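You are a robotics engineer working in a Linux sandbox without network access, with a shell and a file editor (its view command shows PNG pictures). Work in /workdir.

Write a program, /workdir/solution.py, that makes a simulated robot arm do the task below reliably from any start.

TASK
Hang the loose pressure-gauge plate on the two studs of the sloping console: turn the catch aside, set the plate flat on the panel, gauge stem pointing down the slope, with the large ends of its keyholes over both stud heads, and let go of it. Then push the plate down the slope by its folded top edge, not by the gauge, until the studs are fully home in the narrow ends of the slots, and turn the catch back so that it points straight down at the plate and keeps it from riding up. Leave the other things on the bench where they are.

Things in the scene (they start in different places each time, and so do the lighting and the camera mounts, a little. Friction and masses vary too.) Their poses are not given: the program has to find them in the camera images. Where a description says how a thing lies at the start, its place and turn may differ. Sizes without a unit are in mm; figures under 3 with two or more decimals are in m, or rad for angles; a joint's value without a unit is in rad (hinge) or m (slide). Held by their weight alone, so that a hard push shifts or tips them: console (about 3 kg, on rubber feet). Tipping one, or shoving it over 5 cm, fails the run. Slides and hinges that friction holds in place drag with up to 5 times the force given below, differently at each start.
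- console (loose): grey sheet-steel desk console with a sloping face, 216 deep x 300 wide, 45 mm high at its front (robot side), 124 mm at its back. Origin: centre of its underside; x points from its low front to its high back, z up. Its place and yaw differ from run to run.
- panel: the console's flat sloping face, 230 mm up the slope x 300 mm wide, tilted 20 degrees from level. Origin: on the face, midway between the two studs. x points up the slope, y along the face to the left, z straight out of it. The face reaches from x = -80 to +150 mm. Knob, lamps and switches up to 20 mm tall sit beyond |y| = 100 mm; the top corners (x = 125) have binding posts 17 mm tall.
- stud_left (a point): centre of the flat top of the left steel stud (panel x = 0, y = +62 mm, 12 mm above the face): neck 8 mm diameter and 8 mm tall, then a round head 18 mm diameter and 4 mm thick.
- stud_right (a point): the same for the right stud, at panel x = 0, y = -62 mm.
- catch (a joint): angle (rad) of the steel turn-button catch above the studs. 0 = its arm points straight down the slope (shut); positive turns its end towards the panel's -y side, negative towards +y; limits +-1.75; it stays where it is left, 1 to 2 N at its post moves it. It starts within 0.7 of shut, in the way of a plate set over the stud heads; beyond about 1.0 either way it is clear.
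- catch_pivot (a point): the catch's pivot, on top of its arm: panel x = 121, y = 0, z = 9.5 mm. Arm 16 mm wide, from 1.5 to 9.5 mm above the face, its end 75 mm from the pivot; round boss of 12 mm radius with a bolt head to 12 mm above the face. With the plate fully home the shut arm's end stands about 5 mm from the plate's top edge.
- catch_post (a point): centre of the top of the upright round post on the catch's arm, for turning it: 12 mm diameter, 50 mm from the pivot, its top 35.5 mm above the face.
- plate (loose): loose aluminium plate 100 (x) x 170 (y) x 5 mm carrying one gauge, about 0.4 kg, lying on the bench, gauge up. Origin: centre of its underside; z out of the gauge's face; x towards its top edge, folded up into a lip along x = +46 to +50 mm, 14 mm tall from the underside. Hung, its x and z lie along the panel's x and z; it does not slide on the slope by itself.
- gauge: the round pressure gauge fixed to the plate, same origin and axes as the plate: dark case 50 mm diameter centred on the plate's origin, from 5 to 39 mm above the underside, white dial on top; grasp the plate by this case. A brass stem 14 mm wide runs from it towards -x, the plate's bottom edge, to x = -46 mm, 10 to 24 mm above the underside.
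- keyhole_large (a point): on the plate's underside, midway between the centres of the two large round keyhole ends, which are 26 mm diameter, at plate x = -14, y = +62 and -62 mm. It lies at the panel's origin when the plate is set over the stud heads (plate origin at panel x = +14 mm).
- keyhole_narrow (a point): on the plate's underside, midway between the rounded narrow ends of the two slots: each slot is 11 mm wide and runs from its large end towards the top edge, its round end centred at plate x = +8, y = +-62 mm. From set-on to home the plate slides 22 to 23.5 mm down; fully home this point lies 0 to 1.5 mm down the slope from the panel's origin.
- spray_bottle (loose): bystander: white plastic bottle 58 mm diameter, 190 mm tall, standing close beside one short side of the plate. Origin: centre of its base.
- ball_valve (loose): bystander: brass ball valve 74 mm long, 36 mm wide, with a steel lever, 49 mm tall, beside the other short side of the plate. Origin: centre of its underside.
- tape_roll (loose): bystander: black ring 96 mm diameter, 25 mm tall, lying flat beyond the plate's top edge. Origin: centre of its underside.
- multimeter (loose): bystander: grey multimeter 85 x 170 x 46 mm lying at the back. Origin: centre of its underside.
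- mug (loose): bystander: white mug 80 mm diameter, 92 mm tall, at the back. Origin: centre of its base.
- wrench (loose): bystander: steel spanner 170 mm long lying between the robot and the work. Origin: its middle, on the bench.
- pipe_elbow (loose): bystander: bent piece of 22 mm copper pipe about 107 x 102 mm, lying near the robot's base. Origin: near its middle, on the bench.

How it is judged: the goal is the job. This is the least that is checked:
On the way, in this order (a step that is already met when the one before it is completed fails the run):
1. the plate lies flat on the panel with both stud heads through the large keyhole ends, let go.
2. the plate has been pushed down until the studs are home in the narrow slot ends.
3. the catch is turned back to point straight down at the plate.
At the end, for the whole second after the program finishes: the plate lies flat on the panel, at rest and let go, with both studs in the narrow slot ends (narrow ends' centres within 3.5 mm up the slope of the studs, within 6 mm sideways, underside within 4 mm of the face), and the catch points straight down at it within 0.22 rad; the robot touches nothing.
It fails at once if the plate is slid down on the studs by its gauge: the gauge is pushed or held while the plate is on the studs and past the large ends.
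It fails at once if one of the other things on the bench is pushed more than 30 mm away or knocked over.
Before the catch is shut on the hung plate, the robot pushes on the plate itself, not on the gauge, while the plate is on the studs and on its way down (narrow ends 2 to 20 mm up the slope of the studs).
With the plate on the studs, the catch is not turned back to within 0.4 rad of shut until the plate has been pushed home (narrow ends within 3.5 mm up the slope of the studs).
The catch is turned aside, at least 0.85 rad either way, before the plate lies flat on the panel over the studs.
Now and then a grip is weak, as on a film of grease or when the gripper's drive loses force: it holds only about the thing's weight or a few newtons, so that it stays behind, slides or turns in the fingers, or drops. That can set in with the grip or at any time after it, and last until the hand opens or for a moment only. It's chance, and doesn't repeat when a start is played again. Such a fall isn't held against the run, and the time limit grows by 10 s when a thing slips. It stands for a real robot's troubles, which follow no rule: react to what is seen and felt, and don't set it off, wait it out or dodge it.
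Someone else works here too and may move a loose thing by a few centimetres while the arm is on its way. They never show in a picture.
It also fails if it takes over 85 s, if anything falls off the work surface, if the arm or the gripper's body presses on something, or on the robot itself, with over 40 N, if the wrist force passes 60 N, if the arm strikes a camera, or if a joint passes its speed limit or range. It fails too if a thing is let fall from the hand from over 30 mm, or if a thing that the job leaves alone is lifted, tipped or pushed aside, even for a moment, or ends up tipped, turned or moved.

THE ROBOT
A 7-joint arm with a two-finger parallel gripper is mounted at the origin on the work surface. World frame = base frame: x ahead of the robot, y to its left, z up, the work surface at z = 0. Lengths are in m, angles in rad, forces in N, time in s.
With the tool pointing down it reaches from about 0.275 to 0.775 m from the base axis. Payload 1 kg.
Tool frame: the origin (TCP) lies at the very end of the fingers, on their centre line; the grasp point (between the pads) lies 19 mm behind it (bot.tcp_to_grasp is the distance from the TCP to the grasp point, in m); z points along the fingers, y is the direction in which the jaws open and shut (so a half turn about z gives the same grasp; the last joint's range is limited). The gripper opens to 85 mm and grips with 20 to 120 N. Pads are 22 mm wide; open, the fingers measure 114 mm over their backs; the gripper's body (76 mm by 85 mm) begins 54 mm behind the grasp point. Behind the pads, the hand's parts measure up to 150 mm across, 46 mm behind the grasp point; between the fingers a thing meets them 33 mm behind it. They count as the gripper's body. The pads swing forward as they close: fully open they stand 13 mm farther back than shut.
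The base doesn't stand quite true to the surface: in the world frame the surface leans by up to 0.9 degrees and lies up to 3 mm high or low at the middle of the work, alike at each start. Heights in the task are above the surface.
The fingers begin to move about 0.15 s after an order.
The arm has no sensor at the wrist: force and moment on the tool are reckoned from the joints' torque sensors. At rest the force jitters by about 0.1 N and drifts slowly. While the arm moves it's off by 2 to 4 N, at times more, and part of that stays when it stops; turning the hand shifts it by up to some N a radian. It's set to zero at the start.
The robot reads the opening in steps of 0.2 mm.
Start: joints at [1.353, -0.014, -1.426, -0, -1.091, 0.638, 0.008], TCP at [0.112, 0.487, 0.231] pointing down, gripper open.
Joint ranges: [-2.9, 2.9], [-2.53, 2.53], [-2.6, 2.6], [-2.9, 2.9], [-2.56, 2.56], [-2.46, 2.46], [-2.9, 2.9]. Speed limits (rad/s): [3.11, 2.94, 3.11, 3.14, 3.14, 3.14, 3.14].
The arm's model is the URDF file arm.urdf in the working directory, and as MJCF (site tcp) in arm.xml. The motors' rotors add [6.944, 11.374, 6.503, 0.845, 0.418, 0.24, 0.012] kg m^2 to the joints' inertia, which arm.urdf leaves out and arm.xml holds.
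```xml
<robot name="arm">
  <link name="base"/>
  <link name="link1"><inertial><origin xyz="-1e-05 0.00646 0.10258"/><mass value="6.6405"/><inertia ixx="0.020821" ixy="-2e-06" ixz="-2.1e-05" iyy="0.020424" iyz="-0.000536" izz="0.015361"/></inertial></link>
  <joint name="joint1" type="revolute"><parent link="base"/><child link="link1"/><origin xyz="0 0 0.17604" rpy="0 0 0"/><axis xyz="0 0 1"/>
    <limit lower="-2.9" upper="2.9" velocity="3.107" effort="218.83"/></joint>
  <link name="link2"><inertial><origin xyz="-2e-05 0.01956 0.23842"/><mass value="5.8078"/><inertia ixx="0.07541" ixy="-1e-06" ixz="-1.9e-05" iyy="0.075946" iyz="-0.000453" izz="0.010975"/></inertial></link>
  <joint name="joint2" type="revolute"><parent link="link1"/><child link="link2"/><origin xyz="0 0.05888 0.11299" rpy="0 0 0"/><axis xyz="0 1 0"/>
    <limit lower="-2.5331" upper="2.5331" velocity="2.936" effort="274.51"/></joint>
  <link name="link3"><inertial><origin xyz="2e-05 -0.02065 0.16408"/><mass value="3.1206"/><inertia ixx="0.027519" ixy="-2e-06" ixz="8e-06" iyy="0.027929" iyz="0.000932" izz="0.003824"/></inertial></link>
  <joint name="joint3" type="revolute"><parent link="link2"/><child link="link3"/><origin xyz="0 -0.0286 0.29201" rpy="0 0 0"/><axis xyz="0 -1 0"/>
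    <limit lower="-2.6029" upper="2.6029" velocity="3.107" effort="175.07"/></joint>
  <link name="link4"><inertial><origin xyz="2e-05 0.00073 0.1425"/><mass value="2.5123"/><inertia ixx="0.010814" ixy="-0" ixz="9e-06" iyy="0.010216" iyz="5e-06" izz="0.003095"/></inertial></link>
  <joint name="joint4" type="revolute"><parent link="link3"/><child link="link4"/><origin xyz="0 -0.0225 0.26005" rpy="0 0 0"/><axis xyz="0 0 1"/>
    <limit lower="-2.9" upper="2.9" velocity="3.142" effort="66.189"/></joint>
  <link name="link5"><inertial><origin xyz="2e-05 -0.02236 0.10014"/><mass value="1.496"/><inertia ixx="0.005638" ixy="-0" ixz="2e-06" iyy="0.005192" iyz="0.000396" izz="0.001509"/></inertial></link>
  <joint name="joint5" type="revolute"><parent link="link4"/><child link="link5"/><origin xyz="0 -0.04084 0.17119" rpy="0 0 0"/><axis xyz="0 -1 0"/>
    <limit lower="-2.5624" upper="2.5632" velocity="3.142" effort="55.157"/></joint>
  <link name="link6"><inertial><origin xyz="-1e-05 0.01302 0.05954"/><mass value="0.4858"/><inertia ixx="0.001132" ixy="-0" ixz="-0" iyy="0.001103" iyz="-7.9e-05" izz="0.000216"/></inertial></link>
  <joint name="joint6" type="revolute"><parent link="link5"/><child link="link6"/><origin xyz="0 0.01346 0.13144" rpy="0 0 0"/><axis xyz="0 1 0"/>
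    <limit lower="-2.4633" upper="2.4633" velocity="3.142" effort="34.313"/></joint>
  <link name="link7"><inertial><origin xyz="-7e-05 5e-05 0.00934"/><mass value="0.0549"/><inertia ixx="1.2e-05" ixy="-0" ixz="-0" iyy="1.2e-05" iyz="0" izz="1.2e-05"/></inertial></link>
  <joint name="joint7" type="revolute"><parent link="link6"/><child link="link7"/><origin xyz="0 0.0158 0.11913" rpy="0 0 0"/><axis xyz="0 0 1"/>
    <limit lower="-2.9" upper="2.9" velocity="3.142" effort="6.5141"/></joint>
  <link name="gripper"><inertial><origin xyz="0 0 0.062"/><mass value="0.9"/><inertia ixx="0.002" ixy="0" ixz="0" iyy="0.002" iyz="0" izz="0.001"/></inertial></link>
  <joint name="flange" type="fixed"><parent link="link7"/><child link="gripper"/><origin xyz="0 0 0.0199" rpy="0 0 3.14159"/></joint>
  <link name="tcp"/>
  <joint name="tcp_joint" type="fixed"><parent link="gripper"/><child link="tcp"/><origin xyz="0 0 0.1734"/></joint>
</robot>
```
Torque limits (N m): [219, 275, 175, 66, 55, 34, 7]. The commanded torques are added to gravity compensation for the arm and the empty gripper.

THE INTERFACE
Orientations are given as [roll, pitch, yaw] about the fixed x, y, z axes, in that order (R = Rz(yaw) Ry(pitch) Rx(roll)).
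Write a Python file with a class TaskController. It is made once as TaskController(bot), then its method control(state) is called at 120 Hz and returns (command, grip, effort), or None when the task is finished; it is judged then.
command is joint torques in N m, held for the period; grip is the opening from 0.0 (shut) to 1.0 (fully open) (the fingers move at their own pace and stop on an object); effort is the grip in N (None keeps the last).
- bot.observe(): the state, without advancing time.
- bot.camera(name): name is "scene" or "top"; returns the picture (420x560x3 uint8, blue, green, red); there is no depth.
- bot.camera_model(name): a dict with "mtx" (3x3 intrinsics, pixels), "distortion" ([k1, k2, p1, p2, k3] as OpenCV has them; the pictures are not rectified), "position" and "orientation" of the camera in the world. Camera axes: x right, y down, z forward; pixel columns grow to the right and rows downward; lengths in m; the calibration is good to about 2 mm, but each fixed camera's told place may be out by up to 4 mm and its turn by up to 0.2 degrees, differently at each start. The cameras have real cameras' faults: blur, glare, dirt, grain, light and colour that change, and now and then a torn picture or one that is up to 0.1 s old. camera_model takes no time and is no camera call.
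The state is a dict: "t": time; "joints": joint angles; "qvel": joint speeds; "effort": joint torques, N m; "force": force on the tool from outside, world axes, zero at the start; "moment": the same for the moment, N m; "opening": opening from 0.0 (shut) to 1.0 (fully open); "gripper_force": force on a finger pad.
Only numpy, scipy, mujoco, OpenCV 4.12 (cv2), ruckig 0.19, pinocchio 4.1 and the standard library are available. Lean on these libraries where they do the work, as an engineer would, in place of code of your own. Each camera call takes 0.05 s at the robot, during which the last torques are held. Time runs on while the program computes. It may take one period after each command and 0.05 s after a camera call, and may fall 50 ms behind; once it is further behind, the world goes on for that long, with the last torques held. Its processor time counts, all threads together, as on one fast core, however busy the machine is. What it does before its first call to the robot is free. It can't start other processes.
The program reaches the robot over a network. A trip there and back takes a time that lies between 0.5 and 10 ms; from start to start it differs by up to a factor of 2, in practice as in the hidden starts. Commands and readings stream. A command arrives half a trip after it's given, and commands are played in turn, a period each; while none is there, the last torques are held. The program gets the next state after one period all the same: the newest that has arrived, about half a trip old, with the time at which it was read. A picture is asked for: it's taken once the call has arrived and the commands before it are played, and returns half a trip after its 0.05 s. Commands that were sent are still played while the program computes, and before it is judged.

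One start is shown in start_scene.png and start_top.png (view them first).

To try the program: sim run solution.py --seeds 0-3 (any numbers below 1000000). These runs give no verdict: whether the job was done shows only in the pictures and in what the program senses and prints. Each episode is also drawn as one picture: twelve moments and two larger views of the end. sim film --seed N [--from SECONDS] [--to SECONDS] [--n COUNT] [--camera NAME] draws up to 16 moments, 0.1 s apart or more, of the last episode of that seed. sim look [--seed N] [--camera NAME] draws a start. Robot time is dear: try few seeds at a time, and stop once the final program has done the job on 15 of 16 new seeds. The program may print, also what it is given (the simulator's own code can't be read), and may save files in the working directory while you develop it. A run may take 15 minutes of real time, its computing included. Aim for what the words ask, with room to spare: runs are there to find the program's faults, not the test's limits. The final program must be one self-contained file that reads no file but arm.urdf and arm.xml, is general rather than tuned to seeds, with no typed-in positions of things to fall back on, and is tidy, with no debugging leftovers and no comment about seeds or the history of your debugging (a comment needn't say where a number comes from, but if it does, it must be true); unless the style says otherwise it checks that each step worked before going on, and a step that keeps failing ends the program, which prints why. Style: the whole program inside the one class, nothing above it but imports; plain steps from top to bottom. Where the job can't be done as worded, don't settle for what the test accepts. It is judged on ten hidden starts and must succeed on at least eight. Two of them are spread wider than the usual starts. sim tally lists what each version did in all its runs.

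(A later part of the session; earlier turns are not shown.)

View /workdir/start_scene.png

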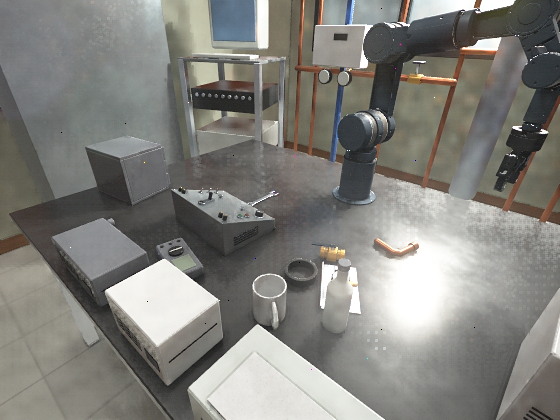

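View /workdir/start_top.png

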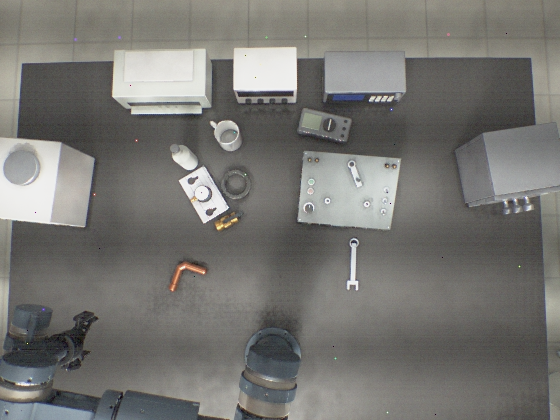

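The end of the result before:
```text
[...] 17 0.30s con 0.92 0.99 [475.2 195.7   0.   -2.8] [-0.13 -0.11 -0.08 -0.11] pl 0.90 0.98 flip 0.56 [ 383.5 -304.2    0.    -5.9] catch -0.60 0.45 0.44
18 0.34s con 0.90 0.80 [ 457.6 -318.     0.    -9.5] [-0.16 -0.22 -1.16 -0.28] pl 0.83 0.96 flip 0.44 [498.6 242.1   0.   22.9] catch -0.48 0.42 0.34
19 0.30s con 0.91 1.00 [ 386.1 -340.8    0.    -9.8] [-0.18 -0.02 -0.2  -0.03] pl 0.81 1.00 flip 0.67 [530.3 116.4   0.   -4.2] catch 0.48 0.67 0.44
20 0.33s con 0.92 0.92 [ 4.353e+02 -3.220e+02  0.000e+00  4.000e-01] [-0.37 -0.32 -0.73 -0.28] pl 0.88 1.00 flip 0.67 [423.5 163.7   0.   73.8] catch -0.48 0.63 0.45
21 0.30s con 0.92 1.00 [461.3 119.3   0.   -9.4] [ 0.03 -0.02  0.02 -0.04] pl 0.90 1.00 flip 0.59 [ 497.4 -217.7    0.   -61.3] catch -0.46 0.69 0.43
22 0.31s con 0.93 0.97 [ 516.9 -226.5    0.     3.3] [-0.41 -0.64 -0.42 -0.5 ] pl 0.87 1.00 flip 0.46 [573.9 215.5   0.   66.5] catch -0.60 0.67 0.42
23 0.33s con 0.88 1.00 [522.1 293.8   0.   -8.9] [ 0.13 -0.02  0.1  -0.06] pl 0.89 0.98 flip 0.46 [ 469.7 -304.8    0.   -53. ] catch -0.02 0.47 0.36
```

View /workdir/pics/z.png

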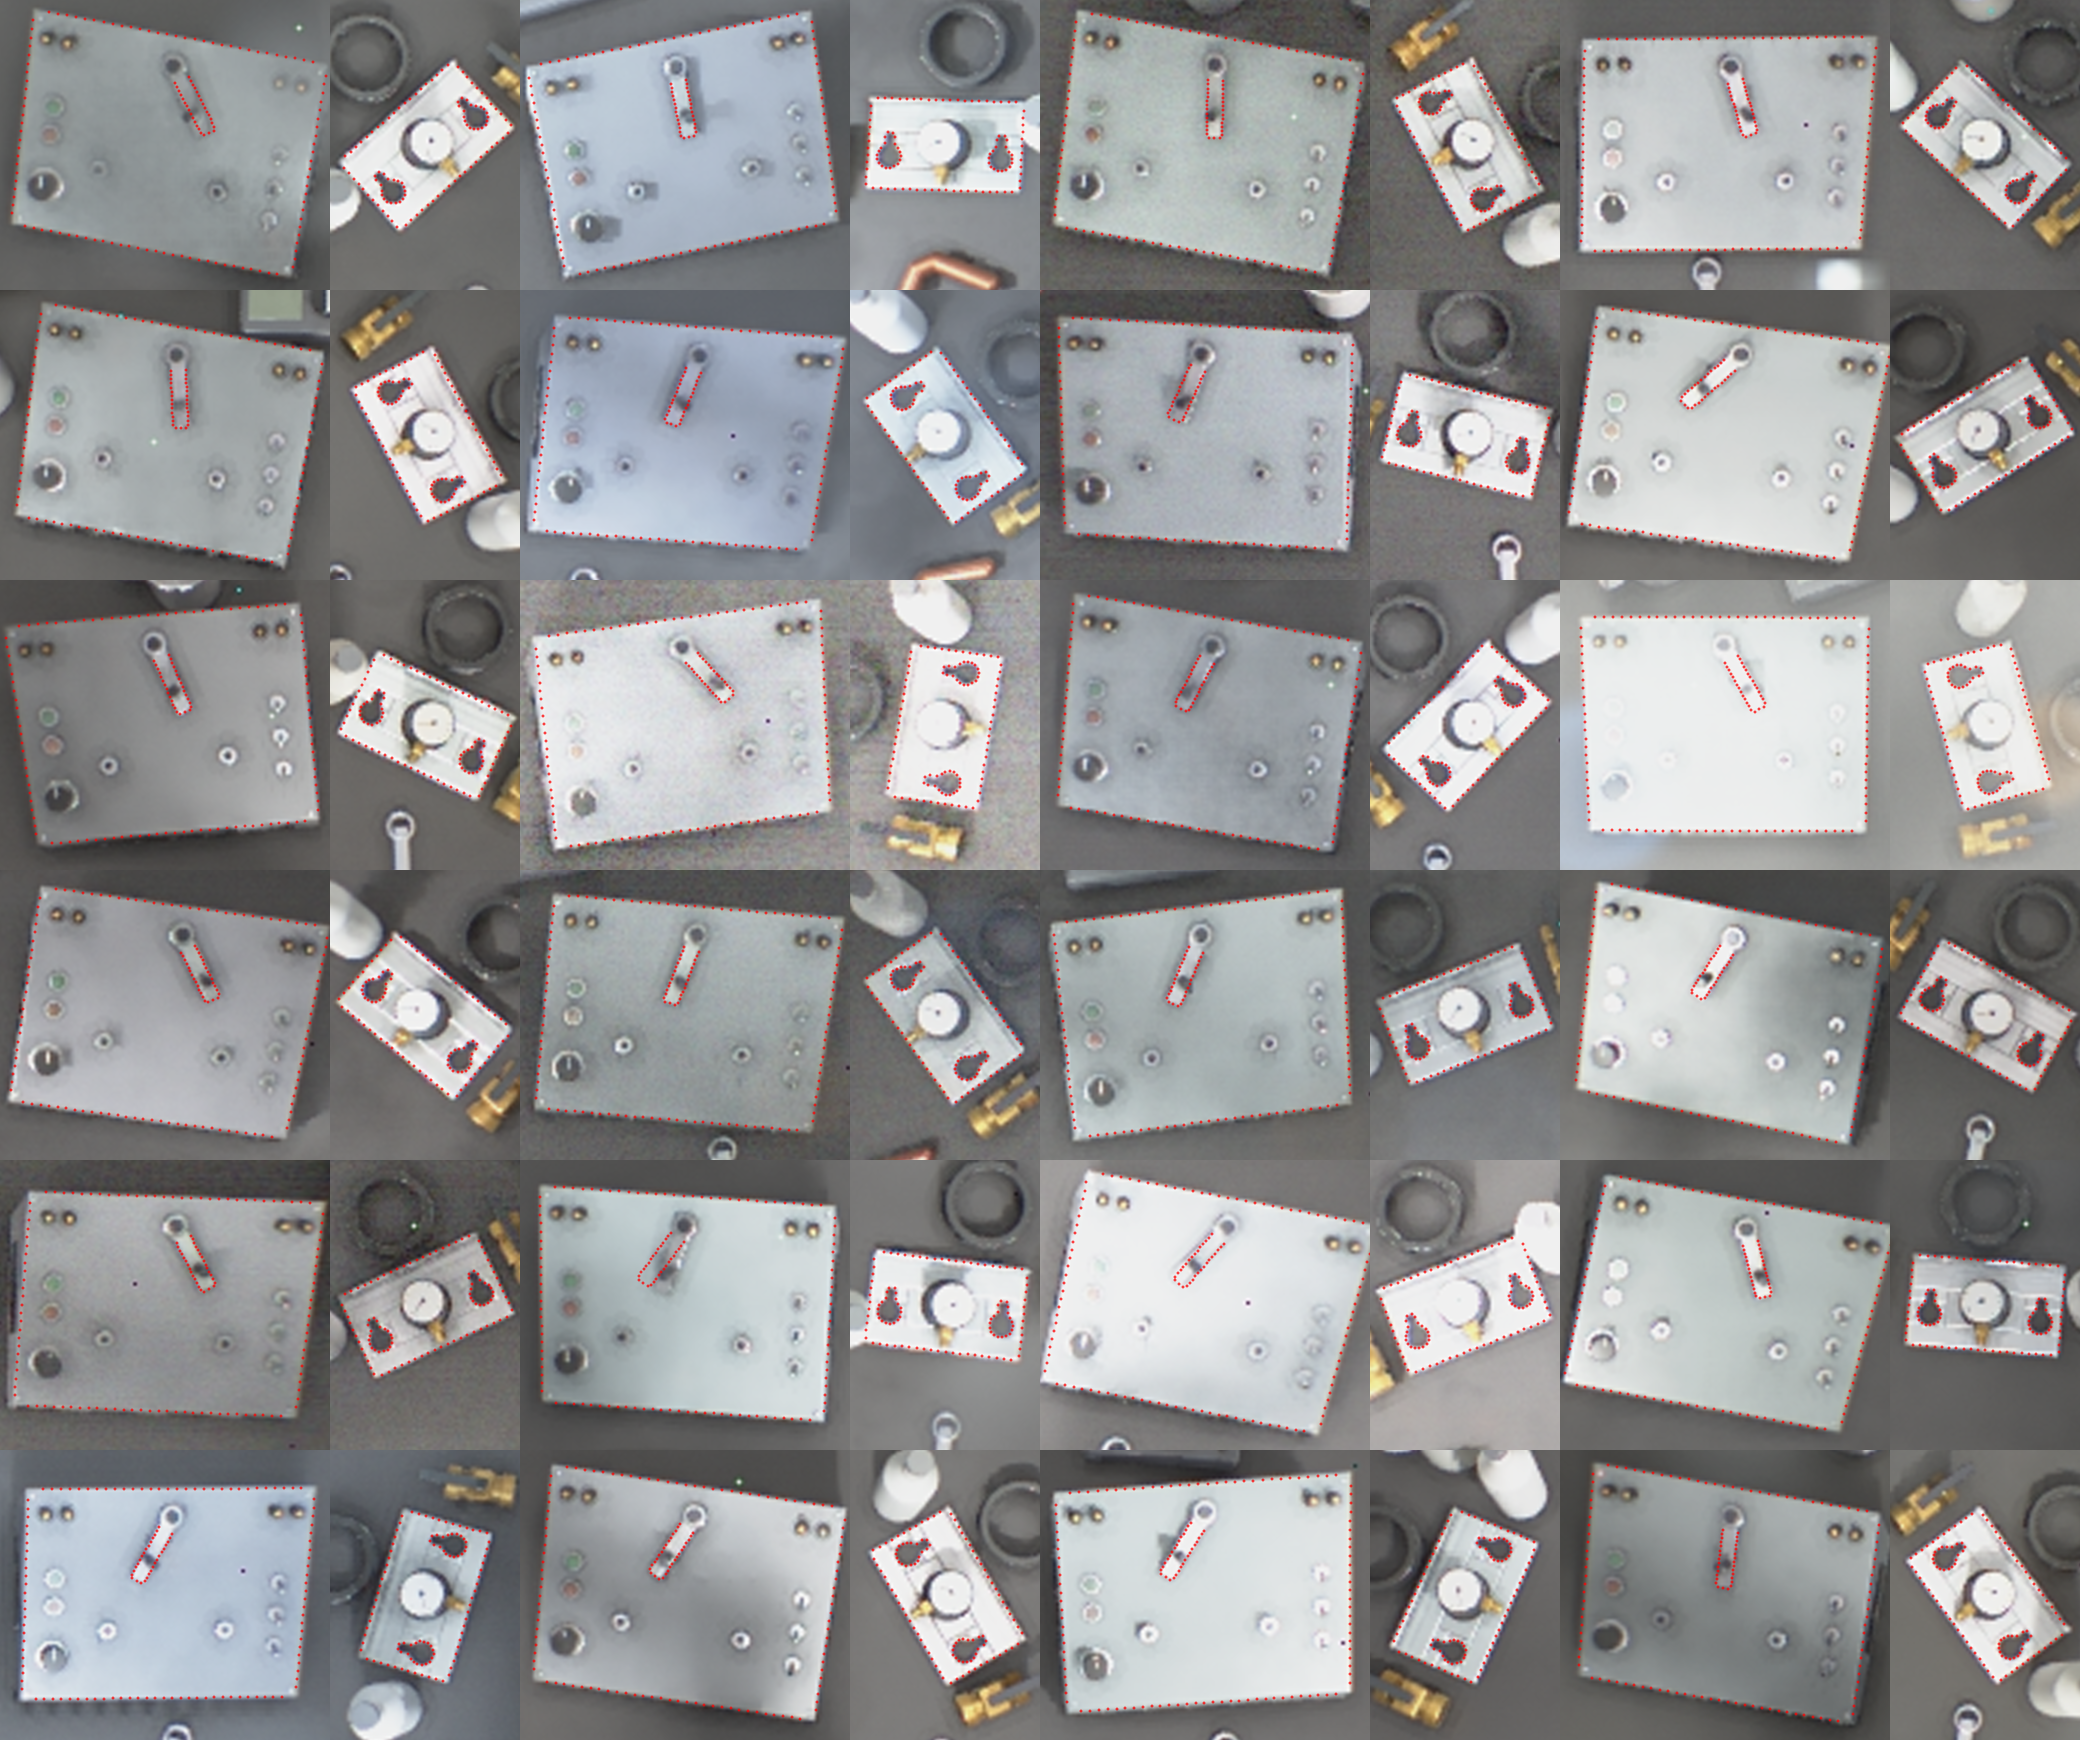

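```bash
cd /workdir; (cat vis.py; cat <<'E'
import mujoco, ruckig, pickle
class TaskController(V):
    DT=1/120
    def __init__(s,bot):
        V.__init__(s); cv2.setNumThreads(1)
        s.bot=bot; s.m=mujoco.MjModel.from_xml_path('arm.xml'); s.d=mujoco.MjData(s.m)
        s.g=s.job(); s.q=None; s.grip=1.;s.eff=20; s.I=np.zeros(7); s.log=[]; s.tag=0
    def fk(s,q):
        s.d.qpos[:]=q; mujoco.mj_kinematics(s.m,s.d); mujoco.mj_comPos(s.m,s.d)
        T=np.eye(4);T[:3,:3]=s.d.site_xmat[0].reshape(3,3);T[:3,3]=s.d.site_xpos[0]
        J=np.zeros((6,7));mujoco.mj_jacSite(s.m,s.d,J[:3],J[3:],0);return T,J
    def ik(s,G,q,n=2):
        for _ in range(n):
            T,J=s.fk(q)
            e=np.r_[G[:3,3]-T[:3,3],Rotation.from_matrix(G[:3,:3]@T[:3,:3].T).as_rotvec(),s.c0-s.c@q]
            q=q+np.linalg.solve(np.vstack([J,s.c]),e)
        return q
    def control(s,st):
        s.st=st
        if s.q is None:
            s.q=st['joints'].copy(); s.v=np.zeros(7); s.c=np.array([0,0,0,0,.6,1,0]); s.c0=s.c@s.q
        s.tcp=s.fk(st['joints'])[0]
        q0,v0=s.q,s.v
        try: next(s.g)
        except StopIteration:
            pickle.dump(s.log,open('data/log.pkl','wb')); return None
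        st=s.st
        s.v=(s.q-q0)/s.DT; a=(s.v-v0)/s.DT
        e=q0-st['joints']; s.I+=e*s.DT
        s.d.qpos[:]=st['joints'];s.d.qvel[:]=s.v; s.m.opt.gravity[:]=0
        s.d.qacc[:]=a+600*e+40*(v0-st['qvel'])+2500*s.I
        mujoco.mj_inverse(s.m,s.d); tau=s.d.qfrc_inverse.copy()
        s.log.append(dict(st,tau=tau,q=q0,v=s.v,a=a,tcp=s.tcp[:3,3],ref=s.fk(q0)[0][:3,3],tag=s.tag,grip=s.grip))
        return tau,s.grip,s.eff
    def wait(s,t):
        for _ in range(int(t/s.DT)): yield
    def move(s,G,speed=.4,stop=None):
        A=s.fk(s.q)[0]; dp=G[:3,3]-A[:3,3]; dr=Rotation.from_matrix(G[:3,:3]@A[:3,:3].T).as_rotvec()
        L=max(np.linalg.norm(dp),np.linalg.norm(dr)*.25,1e-5)
        i=ruckig.InputParameter(1);i.target_position=[L];i.max_velocity=[speed];i.max_acceleration=[1.2];i.max_jerk=[8]
        tr=ruckig.Trajectory(1);ruckig.Ruckig(1).calculate(i,tr)
        for t in np.arange(s.DT,tr.duration+s.DT,s.DT):
            u=tr.at_time(t)[0][0]/L; T=s.pose(0,0,0,*(dr*u))@A;T[:3,3]=A[:3,3]+u*dp
            s.q=s.ik(T,s.q); yield
            if stop and stop(t): return True
    def touch(s,G):
        f=[];n=G[:3,3]-s.tcp[:3,3];n/=np.linalg.norm(n)
        def stop(t):
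            f.append(-s.st['force']@n); return t>.4 and f[-1]-np.mean(f[24:48])>6
        r=yield from s.move(G,.015,stop); yield from s.wait(.2)
        print('touch',r,np.round(s.tcp[:3,3]*1e3,2),np.round(f[::12],1))
    def job(s):
        ims=[]
        for _ in range(5):
            ims.append(s.bot.camera('top')); s.st=s.bot.observe(); yield
        v=s.view(s.bot.camera_model('top'),ims);I=np.eye(4)
        c=s.search(v,s.face[::2],I,s.c2p,np.arange(.22,.8,.009),np.arange(-.5,.5,.009),np.arange(-1,1.01,.06))
        P=s.refine(v,s.face,c[0][1],s.c2p)[1]@s.c2p; s.st=s.bot.observe()
        D=s.pose(rx=np.pi); s.grip=0
        for x,y in((.2,.42),(.62,-.05),(.3,0),(.25,-.38)):
            s.tag+=1
            yield from s.move(s.pose(x,y,.25)@D); yield from s.move(s.pose(x,y,.02)@D)
            s.tag+=1
            yield from s.touch(s.pose(x,y,-.012)@D); yield from s.move(s.pose(x,y,.25)@D)
        s.tag=10
        yield from s.move(s.pose(z=.17)@P@D);yield from s.move(P@s.pose(z=.02)@D); yield from s.touch(P@s.pose(z=-.012)@D)
        z=(np.linalg.inv(P)@s.tcp)[2,3];print('face',z,P[:3,3]);P=P@s.pose(z=z)
        yield from s.move(P@s.pose(z=.03)@D); s.grip=.5
        yield from s.move(P@s.pose(y=.065,z=.03)@D);yield from s.wait(.5);yield from s.move(P@s.pose(y=.065,z=.003)@D);yield from s.wait(.5)
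        s.tag=11
        for g in np.linspace(.5,.15,240):
            s.grip=g;yield
        yield from s.wait(.6); s.grip=.6;yield from s.wait(.8)
E
) > exp.py; sim run exp.py --seeds 10; python3 - <<'E'
import pickle,numpy as np
np.set_printoptions(precision=2,suppress=True,linewidth=200)
L=pickle.load(open('/workdir/data/log.pkl','rb'))
for l in [l for l in L if l['tag'] in(3,4)][::14]+[l for l in L if l['tag']==11][::8]:
    print(l['tag'],'%.2f'%l['t'],l['tcp']*1e3,(l['tcp']-l['ref'])*1e3,l['force'],'%.1f %.1f %.1f'%(l['grip']*85,l['opening']*85,l['gripper_force']),l['tau'])
E
```

```text
seed 10: ran (32.8 s, 0.2 s of it while the program computed)
  peaks (forces smoothed over 0.04 s; joint_speed as a share of its limit): {'wrist_N': 19.35, 'joint_speed': 0.49}
  printed:
    touch True [200.02 419.99  -3.04] [0.6 0.8 0.4 0.9 1.2 1.7 2.9 1.3 1.3 1.9 2.  1.3 1.2 0.3 0.5 0.7]
    touch True [620.01 -50.01   3.18] [ 0.4  0.9  1.1  0.7  0.2 -1.7 -1.1 -1.9 -2.  -0.4  0.3  0.8]
    touch True [3.00e+02 2.00e-02 2.39e+00] [ 2.1  1.8  2.4  2.4  2.   1.4  0.5  0.9  0.1  0.6  0.1 -0.  -0.4]
    touch True [ 249.98 -380.06    7.31] [0.3 0.5 0.7 1.1 0.7 0.9 1.7 0.7 0.9]
    touch True [494.73 200.81  72.76] [-1.3 -0.5  0.5  0.1 -0.4  0.2  0.8  0.4  1.4  1.3  1.4  1.   1.8 -0.1]
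    face 0.00042172490351813363 [0.49487653 0.20083106 0.07236161]
seed 10 drawn, picture: /workdir/pics/film_27_10.png
1 run
3 5.70 [199.88 419.75 250.55] [-0.12 -0.25  0.55] [-1.37  0.92  0.44] 0.0 0.0 0.0 [-2.28 14.85  8.99 -0.43 -1.89  1.31 -0.33]
3 5.82 [201.02 419.05 250.44] [-0.39  0.63  0.44] [-1.56  2.37  0.3 ] 0.0 0.0 0.0 [-25.11 -36.96 -19.82  -1.01  -2.24   1.57  -0.4 ]
3 5.93 [210.45 408.84 250.25] [-0.32  0.89  0.25] [0.5  3.44 0.15] 0.0 0.0 0.0 [-28.75 -36.24 -19.34  -1.18  -2.28   1.44  -0.45]
3 6.05 [230.61 385.79 250.14] [-0.37  0.46  0.14] [-0.16  3.82 -0.68] 0.0 0.0 0.0 [-31.08 -23.72 -12.89  -1.26  -2.22   1.42  -0.52]
3 6.17 [259.75 353.08 250.06] [-0.23  0.19  0.06] [-0.67  2.03  0.61] 0.0 0.0 0.0 [-16.    -4.13  -4.76  -0.72  -2.     1.32  -0.55]
3 6.28 [290.97 318.08 250.04] [-0.1  -0.02  0.04] [0.36 0.48 0.44] 0.0 0.0 0.0 [-13.07  -4.41  -3.21  -0.78  -1.92   1.31  -0.55]
3 6.40 [322.13 283.23 250.  ] [-0.03 -0.07  0.  ] [0.27 2.55 0.66] 0.0 0.0 0.0 [-11.83   4.92  -0.52  -0.68  -1.82   1.24  -0.55]
3 6.52 [351.8  247.39 249.52] [-1.46 -1.11 -0.48] [ 0.62  2.73 -0.12] 0.0 0.0 0.0 [-10.18  38.38  22.38  -0.78  -0.55   0.75  -0.54]
3 6.63 [381.7  212.14 249.39] [-2.65 -1.56 -0.61] [-0.4   1.74 -1.18] 0.0 0.0 0.0 [-8.46 33.33 18.39 -0.77  0.83  0.22 -0.53]
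3 6.75 [411.3  177.06 249.37] [-4.14 -1.84 -0.63] [-0.15  2.75 -0.09] 0.0 0.0 0.0 [-9.01 33.48 18.81 -0.82  2.38 -0.61 -0.52]
3 6.87 [442.75 142.77 249.63] [-3.79 -1.33 -0.37] [-0.85  1.99  0.81] 0.0 0.0 0.0 [-7.41 32.29 19.95 -0.8   1.95 -1.28 -0.5 ]
3 6.98 [474.87 108.56 249.82] [-2.77 -0.75 -0.18] [-0.1   1.71 -1.2 ] 0.0 0.0 0.0 [-6.82 34.38 20.54 -0.91  1.91 -1.38 -0.49]
3 7.10 [507.31  74.22 249.83] [-1.42 -0.29 -0.17] [ 0.21  0.55 -0.08] 0.0 0.0 0.0 [-6.47 34.98 22.24 -0.91  1.74 -1.31 -0.48]
3 7.22 [540.43  39.71 250.1 ] [ 0.6  -0.01  0.1 ] [0.6  1.66 0.33] 0.0 0.0 0.0 [-6.82 36.3  24.81 -0.76 -0.33 -0.72 -0.46]
3 7.33 [575.21   5.03 250.48] [ 4.45 -0.08  0.48] [0.48 1.21 0.9 ] 0.0 0.0 0.0 [-1.09 24.81 18.05 -0.59 -2.81  0.78 -0.44]
3 7.45 [602.55 -25.07 250.26] [ 5.21 -0.43  0.26] [1.12 3.36 0.48] 0.0 0.0 0.0 [ 5.12 -7.98 -3.27 -0.35 -2.39  1.77 -0.4 ]
3 7.57 [616.96 -43.48 250.12] [ 3.23 -0.49  0.12] [-0.39 -0.39 -0.89] 0.0 0.0 0.0 [  4.68 -18.64 -12.48  -0.32  -2.18   1.43  -0.36]
3 7.68 [621.22 -49.76 250.12] [ 1.6  -0.2   0.12] [ 0.67  1.22 -0.58] 0.0 0.0 0.0 [-2.01 -3.7  -4.14 -0.59 -2.01  1.34 -0.34]
3 7.80 [620.74 -50.08 250.11] [ 0.74 -0.08  0.16] [ 0.9   1.58 -0.9 ] 0.0 0.0 0.0 [-7.04 11.73 -4.19 -0.71 -1.86  1.27 -0.32]
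3 7.92 [617.87 -49.82 245.54] [-2.13  0.18  0.04] [0.35 1.65 1.82] 0.0 0.0 0.0 [ -5.68 -29.6  -39.21  -0.68   3.07  -0.76  -0.29]
3 8.03 [613.88 -49.53 226.29] [-6.12  0.47 -0.54] [0.48 1.18 2.31] 0.0 0.0 0.0 [ -6.3  -16.36 -32.96  -0.68   2.99  -1.98  -0.26]
3 8.15 [615.88 -49.69 191.71] [-4.12  0.31 -0.29] [2.15 2.81 2.46] 0.0 0.0 0.0 [ -6.44  -1.4  -19.79  -0.7    2.5   -1.58  -0.24]
3 8.27 [617.88 -49.83 147.56] [-2.12  0.17  0.89] [3.27 1.76 0.85] 0.0 0.0 0.0 [-6.44 40.84 -4.75 -0.58  2.21 -1.38 -0.21]
3 8.38 [619.03 -49.95 101.55] [-0.97  0.05  1.45] [ 1.13  0.58 -0.26] 0.0 0.0 0.0 [-6.72 32.18 -0.89 -0.73  2.18 -1.39 -0.18]
3 8.50 [619.67 -49.97  59.27] [-0.33  0.03  0.64] [-0.51  0.18 -0.81] 0.0 0.0 0.0 [-6.06 10.42  4.68 -0.84  1.81 -1.18 -0.16]
3 8.62 [619.97 -50.01  31.97] [-0.03 -0.01  0.18] [-0.69  0.84  1.42] 0.0 0.0 0.0 [-7.23  3.24  1.2  -0.91  1.71 -1.19 -0.13]
3 8.73 [620.12 -49.96  21.01] [ 0.12  0.04 -0.01] [0.33 1.47 0.03] 0.0 0.0 0.0 [-6.97  7.88 -4.13 -0.92  1.72 -1.19 -0.1 ]
4 8.85 [620.18 -50.03  20.04] [ 0.18 -0.03  0.07] [-0.93  1.07  0.41] 0.0 0.0 0.0 [ -5.73  24.26 -11.33  -0.87   2.    -1.34  -0.07]
4 8.97 [619.87 -49.98  18.61] [-0.13  0.02  0.08] [-0.42  0.68  0.9 ] 0.0 0.0 0.0 [-4.98 18.96 -9.25 -0.72  1.97 -1.42 -0.05]
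4 9.08 [620.1  -50.    16.81] [0.1  0.   0.04] [ 0.99 -0.46  1.37] 0.0 0.0 0.0 [ -5.91  16.29 -10.11  -0.83   1.98  -1.3   -0.02]
4 9.20 [620.04 -50.01  15.03] [ 0.04 -0.01  0.  ] [ 0.53 -0.56  0.07] 0.0 0.0 0.0 [-5.61 18.07 -9.61 -0.76  1.98 -1.36  0.01]
4 9.32 [620.05 -50.    13.32] [0.05 0.   0.05] [ 0.71 -0.4  -1.24] 0.0 0.0 0.0 [-5.77 18.09 -9.33 -0.84  1.99 -1.36  0.04]
4 9.43 [620.01 -50.02  11.57] [ 0.01 -0.02  0.04] [ 0.87  0.18 -1.06] 0.0 0.0 0.0 [ -5.73  19.64 -10.18  -0.81   1.94  -1.29   0.06]
4 9.55 [620.05 -49.99   9.85] [0.05 0.01 0.07] [ 0.7   0.57 -1.74] 0.0 0.0 0.0 [-5.19 19.12 -9.58 -0.85  2.02 -1.3   0.09]
4 9.67 [619.97 -50.02   8.  ] [-0.03 -0.02 -0.03] [ 0.23  1.31 -0.95] 0.0 0.0 0.0 [-5.23 17.59 -9.66 -0.85  1.96 -1.32  0.12]
4 9.78 [620.01 -50.01   6.27] [ 0.01 -0.01 -0.  ] [ 0.22  1.11 -0.  ] 0.0 0.0 0.0 [-5.42 16.32 -9.45 -0.9   2.01 -1.32  0.15]
4 9.90 [619.98 -50.03   4.48] [-0.02 -0.03 -0.05] [-0.96  1.6   0.4 ] 0.0 0.0 0.0 [-5.5  17.03 -8.93 -1.01  2.   -1.38  0.17]
4 10.02 [620.01 -50.     3.24] [0.01 0.   0.09] [-3.26  0.93 10.82] 0.0 0.0 4.7 [-4.91 20.51 -9.85 -0.91  1.96 -1.36  0.2 ]
4 10.13 [619.97 -50.03   3.16] [-0.03 -0.03  0.01] [-3.26  1.09 11.63] 0.0 0.0 5.3 [ -5.15  18.92 -10.38  -0.71   1.93  -1.34   0.23]
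4 10.25 [620.01 -50.     3.17] [ 0.01 -0.   -0.24] [-3.22  1.04 11.67] 0.0 0.0 5.3 [-5.21 -0.61 -1.58 -0.97  1.58 -1.17  0.26]
4 10.37 [622.31 -50.2    7.04] [ 2.31 -0.2  -3.23] [-0.88  2.59 -1.64] 0.0 0.0 0.0 [ -5.15 -45.57  25.15  -1.29  -2.98   1.08   0.28]
4 10.48 [625.66 -50.42  30.01] [ 5.66 -0.42 -2.43] [ 0.96  0.87 -2.38] 0.0 0.0 0.0 [ -4.7  -32.8   25.69  -1.32  -2.87   1.87   0.31]
4 10.60 [623.57 -50.24  69.08] [ 3.57 -0.24 -1.3 ] [ 1.27  1.17 -0.82] 0.0 0.0 0.0 [ -4.7  -16.2   25.65  -1.34  -2.53   1.56   0.34]
4 10.72 [621.76 -50.14 116.06] [ 1.76 -0.14 -0.43] [ 3.24  1.24 -0.65] 0.0 0.0 0.0 [-5.59 -4.62 21.28 -1.23 -2.44  1.45  0.37]
4 10.83 [620.73 -50.04 163.03] [ 0.73 -0.04 -0.1 ] [-1.07  0.84 -1.55] 0.0 0.0 0.0 [-4.96 -1.99 21.12 -1.21 -2.41  1.47  0.39]
4 10.95 [620.23 -50.04 207.57] [ 0.23 -0.04  1.5 ] [1.79 0.15 1.35] 0.0 0.0 0.0 [-4.71 38.25 -0.19 -0.97 -2.01  1.25  0.35]
4 11.07 [619.88 -49.99 237.12] [-0.12  0.01  1.83] [ 0.28  1.54 -1.61] 0.0 0.0 0.0 [ -4.94  18.89 -10.1   -0.99  -1.74   1.12   0.34]
4 11.18 [619.79 -49.99 249.4 ] [-0.21  0.01  1.12] [ 1.6   1.42 -0.87] 0.0 0.0 0.0 [-4.47 14.28 -9.02 -1.07 -1.69  1.14  0.34]
11 28.01 [502.79 265.28  75.49] [-0.07 -0.07 -0.09] [1.61 0.95 0.07] 42.5 42.4 0.0 [-9.02  9.51 -9.56 -2.88  1.97 -1.32  0.25]
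11 28.07 [502.85 265.22  75.52] [-0.01 -0.13 -0.06] [1.88 0.92 0.08] 41.5 42.4 0.0 [ -6.16  11.75 -10.12  -2.65   1.99  -1.32   0.24]
11 28.14 [502.87 265.28  75.53] [ 0.01 -0.07 -0.05] [1.96 1.05 0.2 ] 40.5 42.4 0.0 [-7.37 10.35 -9.18 -2.74  2.08 -1.35  0.24]
11 28.21 [502.84 265.26  75.5 ] [-0.01 -0.09 -0.08] [1.88 1.01 0.29] 39.5 42.0 0.0 [-7.63  9.89 -9.92 -2.73  2.05 -1.36  0.24]
11 28.27 [502.85 265.25  75.44] [-0.01 -0.1  -0.14] [2.03 1.04 0.59] 38.5 41.0 0.0 [-7.13  8.73 -9.2  -2.63  2.04 -1.35  0.23]
11 28.34 [502.83 265.25  75.44] [-0.02 -0.1  -0.14] [1.95 1.13 0.32] 37.5 40.0 0.0 [-6.83  7.75 -9.79 -2.65  2.04 -1.35  0.23]
11 28.41 [502.83 265.22  75.42] [-0.03 -0.13 -0.15] [2.07 1.23 0.34] 36.5 39.0 0.0 [-7.57  7.6  -9.86 -2.59  2.05 -1.35  0.22]
11 28.48 [502.85 265.21  75.46] [-0.01 -0.14 -0.12] [2.12 1.27 0.31] 35.5 38.0 0.0 [ -8.03   8.72 -10.25  -2.66   2.07  -1.36   0.22]
11 28.54 [502.85 265.24  75.45] [-0.01 -0.11 -0.12] [2.16 1.29 0.33] 34.5 37.0 0.0 [-7.46  6.03 -9.37 -2.67  2.09 -1.35  0.22]
11 28.61 [502.84 265.25  75.47] [-0.01 -0.1  -0.11] [2.09 1.24 0.43] 33.5 36.0 0.0 [-7.1   5.61 -9.63 -2.46  2.13 -1.38  0.21]
11 28.68 [502.82 265.24  75.44] [-0.04 -0.11 -0.13] [2.15 1.31 0.32] 32.5 35.0 0.0 [-6.86  6.03 -9.26 -2.57  2.14 -1.39  0.21]
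11 28.74 [502.82 265.23  75.43] [-0.04 -0.12 -0.14] [2.14 1.3  0.33] 31.5 34.0 0.0 [-8.06  5.82 -9.01 -2.51  2.2  -1.38  0.21]
11 28.81 [502.82 265.25  75.46] [-0.04 -0.1  -0.12] [2.12 1.29 0.38] 30.6 33.0 0.0 [-7.12  4.98 -9.12 -2.57  2.16 -1.39  0.21]
11 28.88 [502.82 265.26  75.46] [-0.04 -0.09 -0.12] [2.15 1.32 0.28] 29.6 32.0 0.0 [-7.7   4.84 -9.44 -2.44  2.19 -1.4   0.2 ]
11 28.94 [502.9  265.25  75.47] [ 0.05 -0.1  -0.11] [1.85 1.55 0.34] 28.6 31.1 0.0 [-7.18  3.98 -8.7  -2.49  2.02 -1.36  0.2 ]
11 29.01 [503.02 265.41  75.56] [ 0.17  0.06 -0.02] [1.77 1.27 0.42] 27.6 30.1 0.0 [-7.33  5.12 -9.54 -2.39  1.96 -1.33  0.2 ]
11 29.07 [502.99 265.41  75.5 ] [ 0.13  0.06 -0.08] [1.79 1.27 0.3 ] 26.6 29.1 0.0 [-6.89  3.6  -9.75 -2.44  1.91 -1.37  0.19]
11 29.14 [502.97 265.42  75.51] [ 0.11  0.07 -0.07] [1.89 1.17 0.4 ] 25.6 28.1 0.0 [-7.1   2.58 -7.87 -2.43  1.95 -1.38  0.19]
11 29.21 [503.   265.43  75.52] [ 0.14  0.08 -0.06] [1.8  1.15 0.39] 24.6 27.1 0.0 [-8.09  2.34 -9.01 -2.29  1.8  -1.34  0.18]
11 29.27 [502.99 265.42  75.5 ] [ 0.13  0.07 -0.08] [1.71 1.23 0.34] 23.6 26.1 0.0 [-8.    1.41 -8.8  -2.46  1.83 -1.35  0.18]
11 29.34 [502.99 265.43  75.53] [ 0.14  0.08 -0.05] [1.83 1.2  0.39] 22.6 25.1 0.0 [-7.78  1.05 -7.84 -2.33  1.79 -1.33  0.18]
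11 29.41 [502.97 265.45  75.53] [ 0.11  0.1  -0.05] [1.75 1.2  0.4 ] 21.6 24.1 0.0 [-7.25  0.85 -9.39 -2.35  1.68 -1.34  0.18]
11 29.48 [502.99 265.43  75.52] [ 0.13  0.08 -0.06] [1.81 1.16 0.44] 20.6 23.1 0.0 [-8.43  0.81 -8.98 -2.21  1.61 -1.32  0.17]
11 29.54 [502.99 265.43  75.49] [ 0.13  0.08 -0.09] [1.7  1.23 0.37] 19.6 22.1 0.0 [-7.42 -1.18 -8.08 -2.22  1.65 -1.34  0.17]
11 29.61 [503.   265.43  75.56] [ 0.15  0.08 -0.01] [1.71 0.98 0.54] 18.6 21.1 0.2 [-6.87 -0.75 -8.32 -2.19  1.59 -1.33  0.17]
11 29.68 [502.95 265.29  75.51] [ 0.09 -0.06 -0.07] [ 0.83 -4.33  1.89] 17.6 20.1 2.7 [-6.41 -1.67 -8.47 -2.12  1.6  -1.33  0.16]
11 29.74 [503.05 264.94  75.48] [ 0.19 -0.41 -0.1 ] [-2.42 -7.67  2.73] 16.6 19.3 4.4 [-4.04 -1.94 -7.49 -1.52  1.69 -1.44  0.16]
11 29.81 [503.05 264.64  75.46] [ 0.19 -0.71 -0.11] [-3.91 -9.6   4.1 ] 15.6 18.3 5.5 [-3.13 -2.34 -7.22 -1.08  1.88 -1.6   0.16]
11 29.88 [502.91 264.17  75.41] [ 0.05 -1.18 -0.17] [ -3.62 -11.     5.65] 14.6 17.3 6.2 [-2.56 -3.72 -6.68 -0.57  2.15 -1.83  0.15]
11 29.94 [502.89 264.05  75.46] [ 0.04 -1.3  -0.12] [ -4.47 -10.79   7.89] 13.6 16.3 14.3 [-1.75 -3.29 -6.68 -0.39  2.12 -1.89  0.15]
11 30.01 [502.84 264.04  75.4 ] [-0.02 -1.31 -0.18] [ -4.93 -10.66   9.21] 12.8 15.9 19.3 [-2.22 -3.98 -7.03 -0.13  2.14 -1.94  0.15]
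11 30.07 [502.86 264.03  75.43] [ 0.   -1.32 -0.14] [ -4.93 -10.68   9.25] 12.8 15.9 19.3 [-0.93 -2.79 -6.11  0.2   2.26 -2.01  0.14]
11 30.14 [502.86 264.06  75.44] [ 0.01 -1.29 -0.14] [ -4.93 -10.68   9.29] 12.8 15.9 19.3 [ 0.29 -4.37 -6.78  0.45  2.27 -2.1   0.14]
11 30.21 [502.85 264.05  75.43] [-0.   -1.3  -0.14] [ -4.97 -10.66   9.31] 12.8 15.9 19.3 [ 1.17 -5.44 -5.86  0.85  2.44 -2.21  0.14]
11 30.27 [502.88 264.    75.43] [ 0.02 -1.35 -0.14] [ -4.89 -10.75   9.28] 12.8 15.9 19.3 [ 2.19 -5.17 -4.92  1.19  2.55 -2.32  0.13]
11 30.34 [502.85 264.04  75.41] [-0.01 -1.31 -0.16] [ -4.84 -10.7    9.19] 12.8 15.9 19.3 [ 3.14 -5.85 -5.09  1.43  2.56 -2.4   0.13]
11 30.41 [502.86 264.06  75.45] [ 0.   -1.29 -0.13] [ -4.93 -10.71   9.17] 12.8 15.9 19.3 [ 2.42 -6.55 -4.94  1.65  2.61 -2.47  0.13]
11 30.48 [502.85 264.08  75.43] [-0.01 -1.27 -0.15] [ -4.89 -10.63   9.23] 12.8 15.9 19.3 [ 3.35 -5.63 -4.86  1.98  2.7  -2.56  0.12]
11 30.54 [502.86 264.02  75.43] [ 0.   -1.33 -0.15] [ -4.88 -10.67   9.29] 12.8 15.9 19.3 [ 4.65 -6.51 -4.49  2.42  2.81 -2.67  0.12]
11 30.61 [502.85 264.02  75.4 ] [-0.01 -1.33 -0.18] [ -4.95 -10.74   9.26] 51.0 15.9 19.3 [ 4.82 -7.56 -4.23  2.73  2.99 -2.77  0.12]
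11 30.68 [502.85 264.    75.39] [-0.01 -1.35 -0.18] [ -4.95 -10.7    9.29] 51.0 15.9 19.3 [ 6.61 -7.33 -4.43  3.01  2.96 -2.82  0.11]
11 30.74 [502.84 264.02  75.42] [-0.02 -1.33 -0.16] [ -4.98 -10.67   9.34] 51.0 15.9 19.3 [ 7.27 -8.48 -2.58  3.28  3.14 -2.95  0.11]
11 30.81 [503.51 264.86  75.62] [ 0.65 -0.49  0.04] [1.83 0.18 0.86] 51.0 21.9 0.0 [ 6.81 -7.78 -4.47  3.23  1.91 -1.39  0.11]
11 30.88 [504.72 266.5   76.06] [1.86 1.15 0.49] [2.36 0.41 2.01] 51.0 31.7 0.0 [ 7.62 -9.6  -4.94  3.    1.78 -1.02  0.1 ]
11 30.94 [504.83 266.81  76.11] [1.97 1.46 0.53] [1.68 0.8  1.83] 51.0 41.6 0.0 [ 8.01 -9.46 -4.48  3.05  1.84 -1.05  0.1 ]
11 31.01 [504.74 266.9   76.07] [1.88 1.55 0.49] [1.6  1.05 2.24] 51.0 50.4 0.0 [ 8.15 -9.59 -4.42  3.08  1.61 -0.7   0.1 ]
11 31.07 [504.69 266.99  76.07] [1.83 1.64 0.5 ] [1.58 1.25 2.14] 51.0 51.0 0.0 [ 8.27 -9.65 -4.14  3.05  1.35 -0.4   0.09]
11 31.14 [504.64 267.07  76.04] [1.79 1.72 0.46] [1.72 1.21 2.17] 51.0 51.0 0.0 [  6.9  -11.58  -3.88   3.11   1.14  -0.07   0.09]
11 31.21 [504.65 267.05  76.06] [1.79 1.7  0.49] [1.77 1.17 2.09] 51.0 51.0 0.0 [  7.6  -11.48  -4.7    3.03   0.92   0.24   0.09]
11 31.27 [504.65 267.11  76.08] [1.79 1.76 0.51] [1.69 1.19 2.08] 51.0 51.0 0.0 [  7.36 -11.78  -4.51   3.11   0.72   0.56   0.09]
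11 31.34 [504.63 267.07  76.05] [1.77 1.72 0.47] [1.73 1.16 2.09] 51.0 51.0 0.0 [  8.85 -12.4   -4.3    3.12   0.6    0.86   0.08]
```

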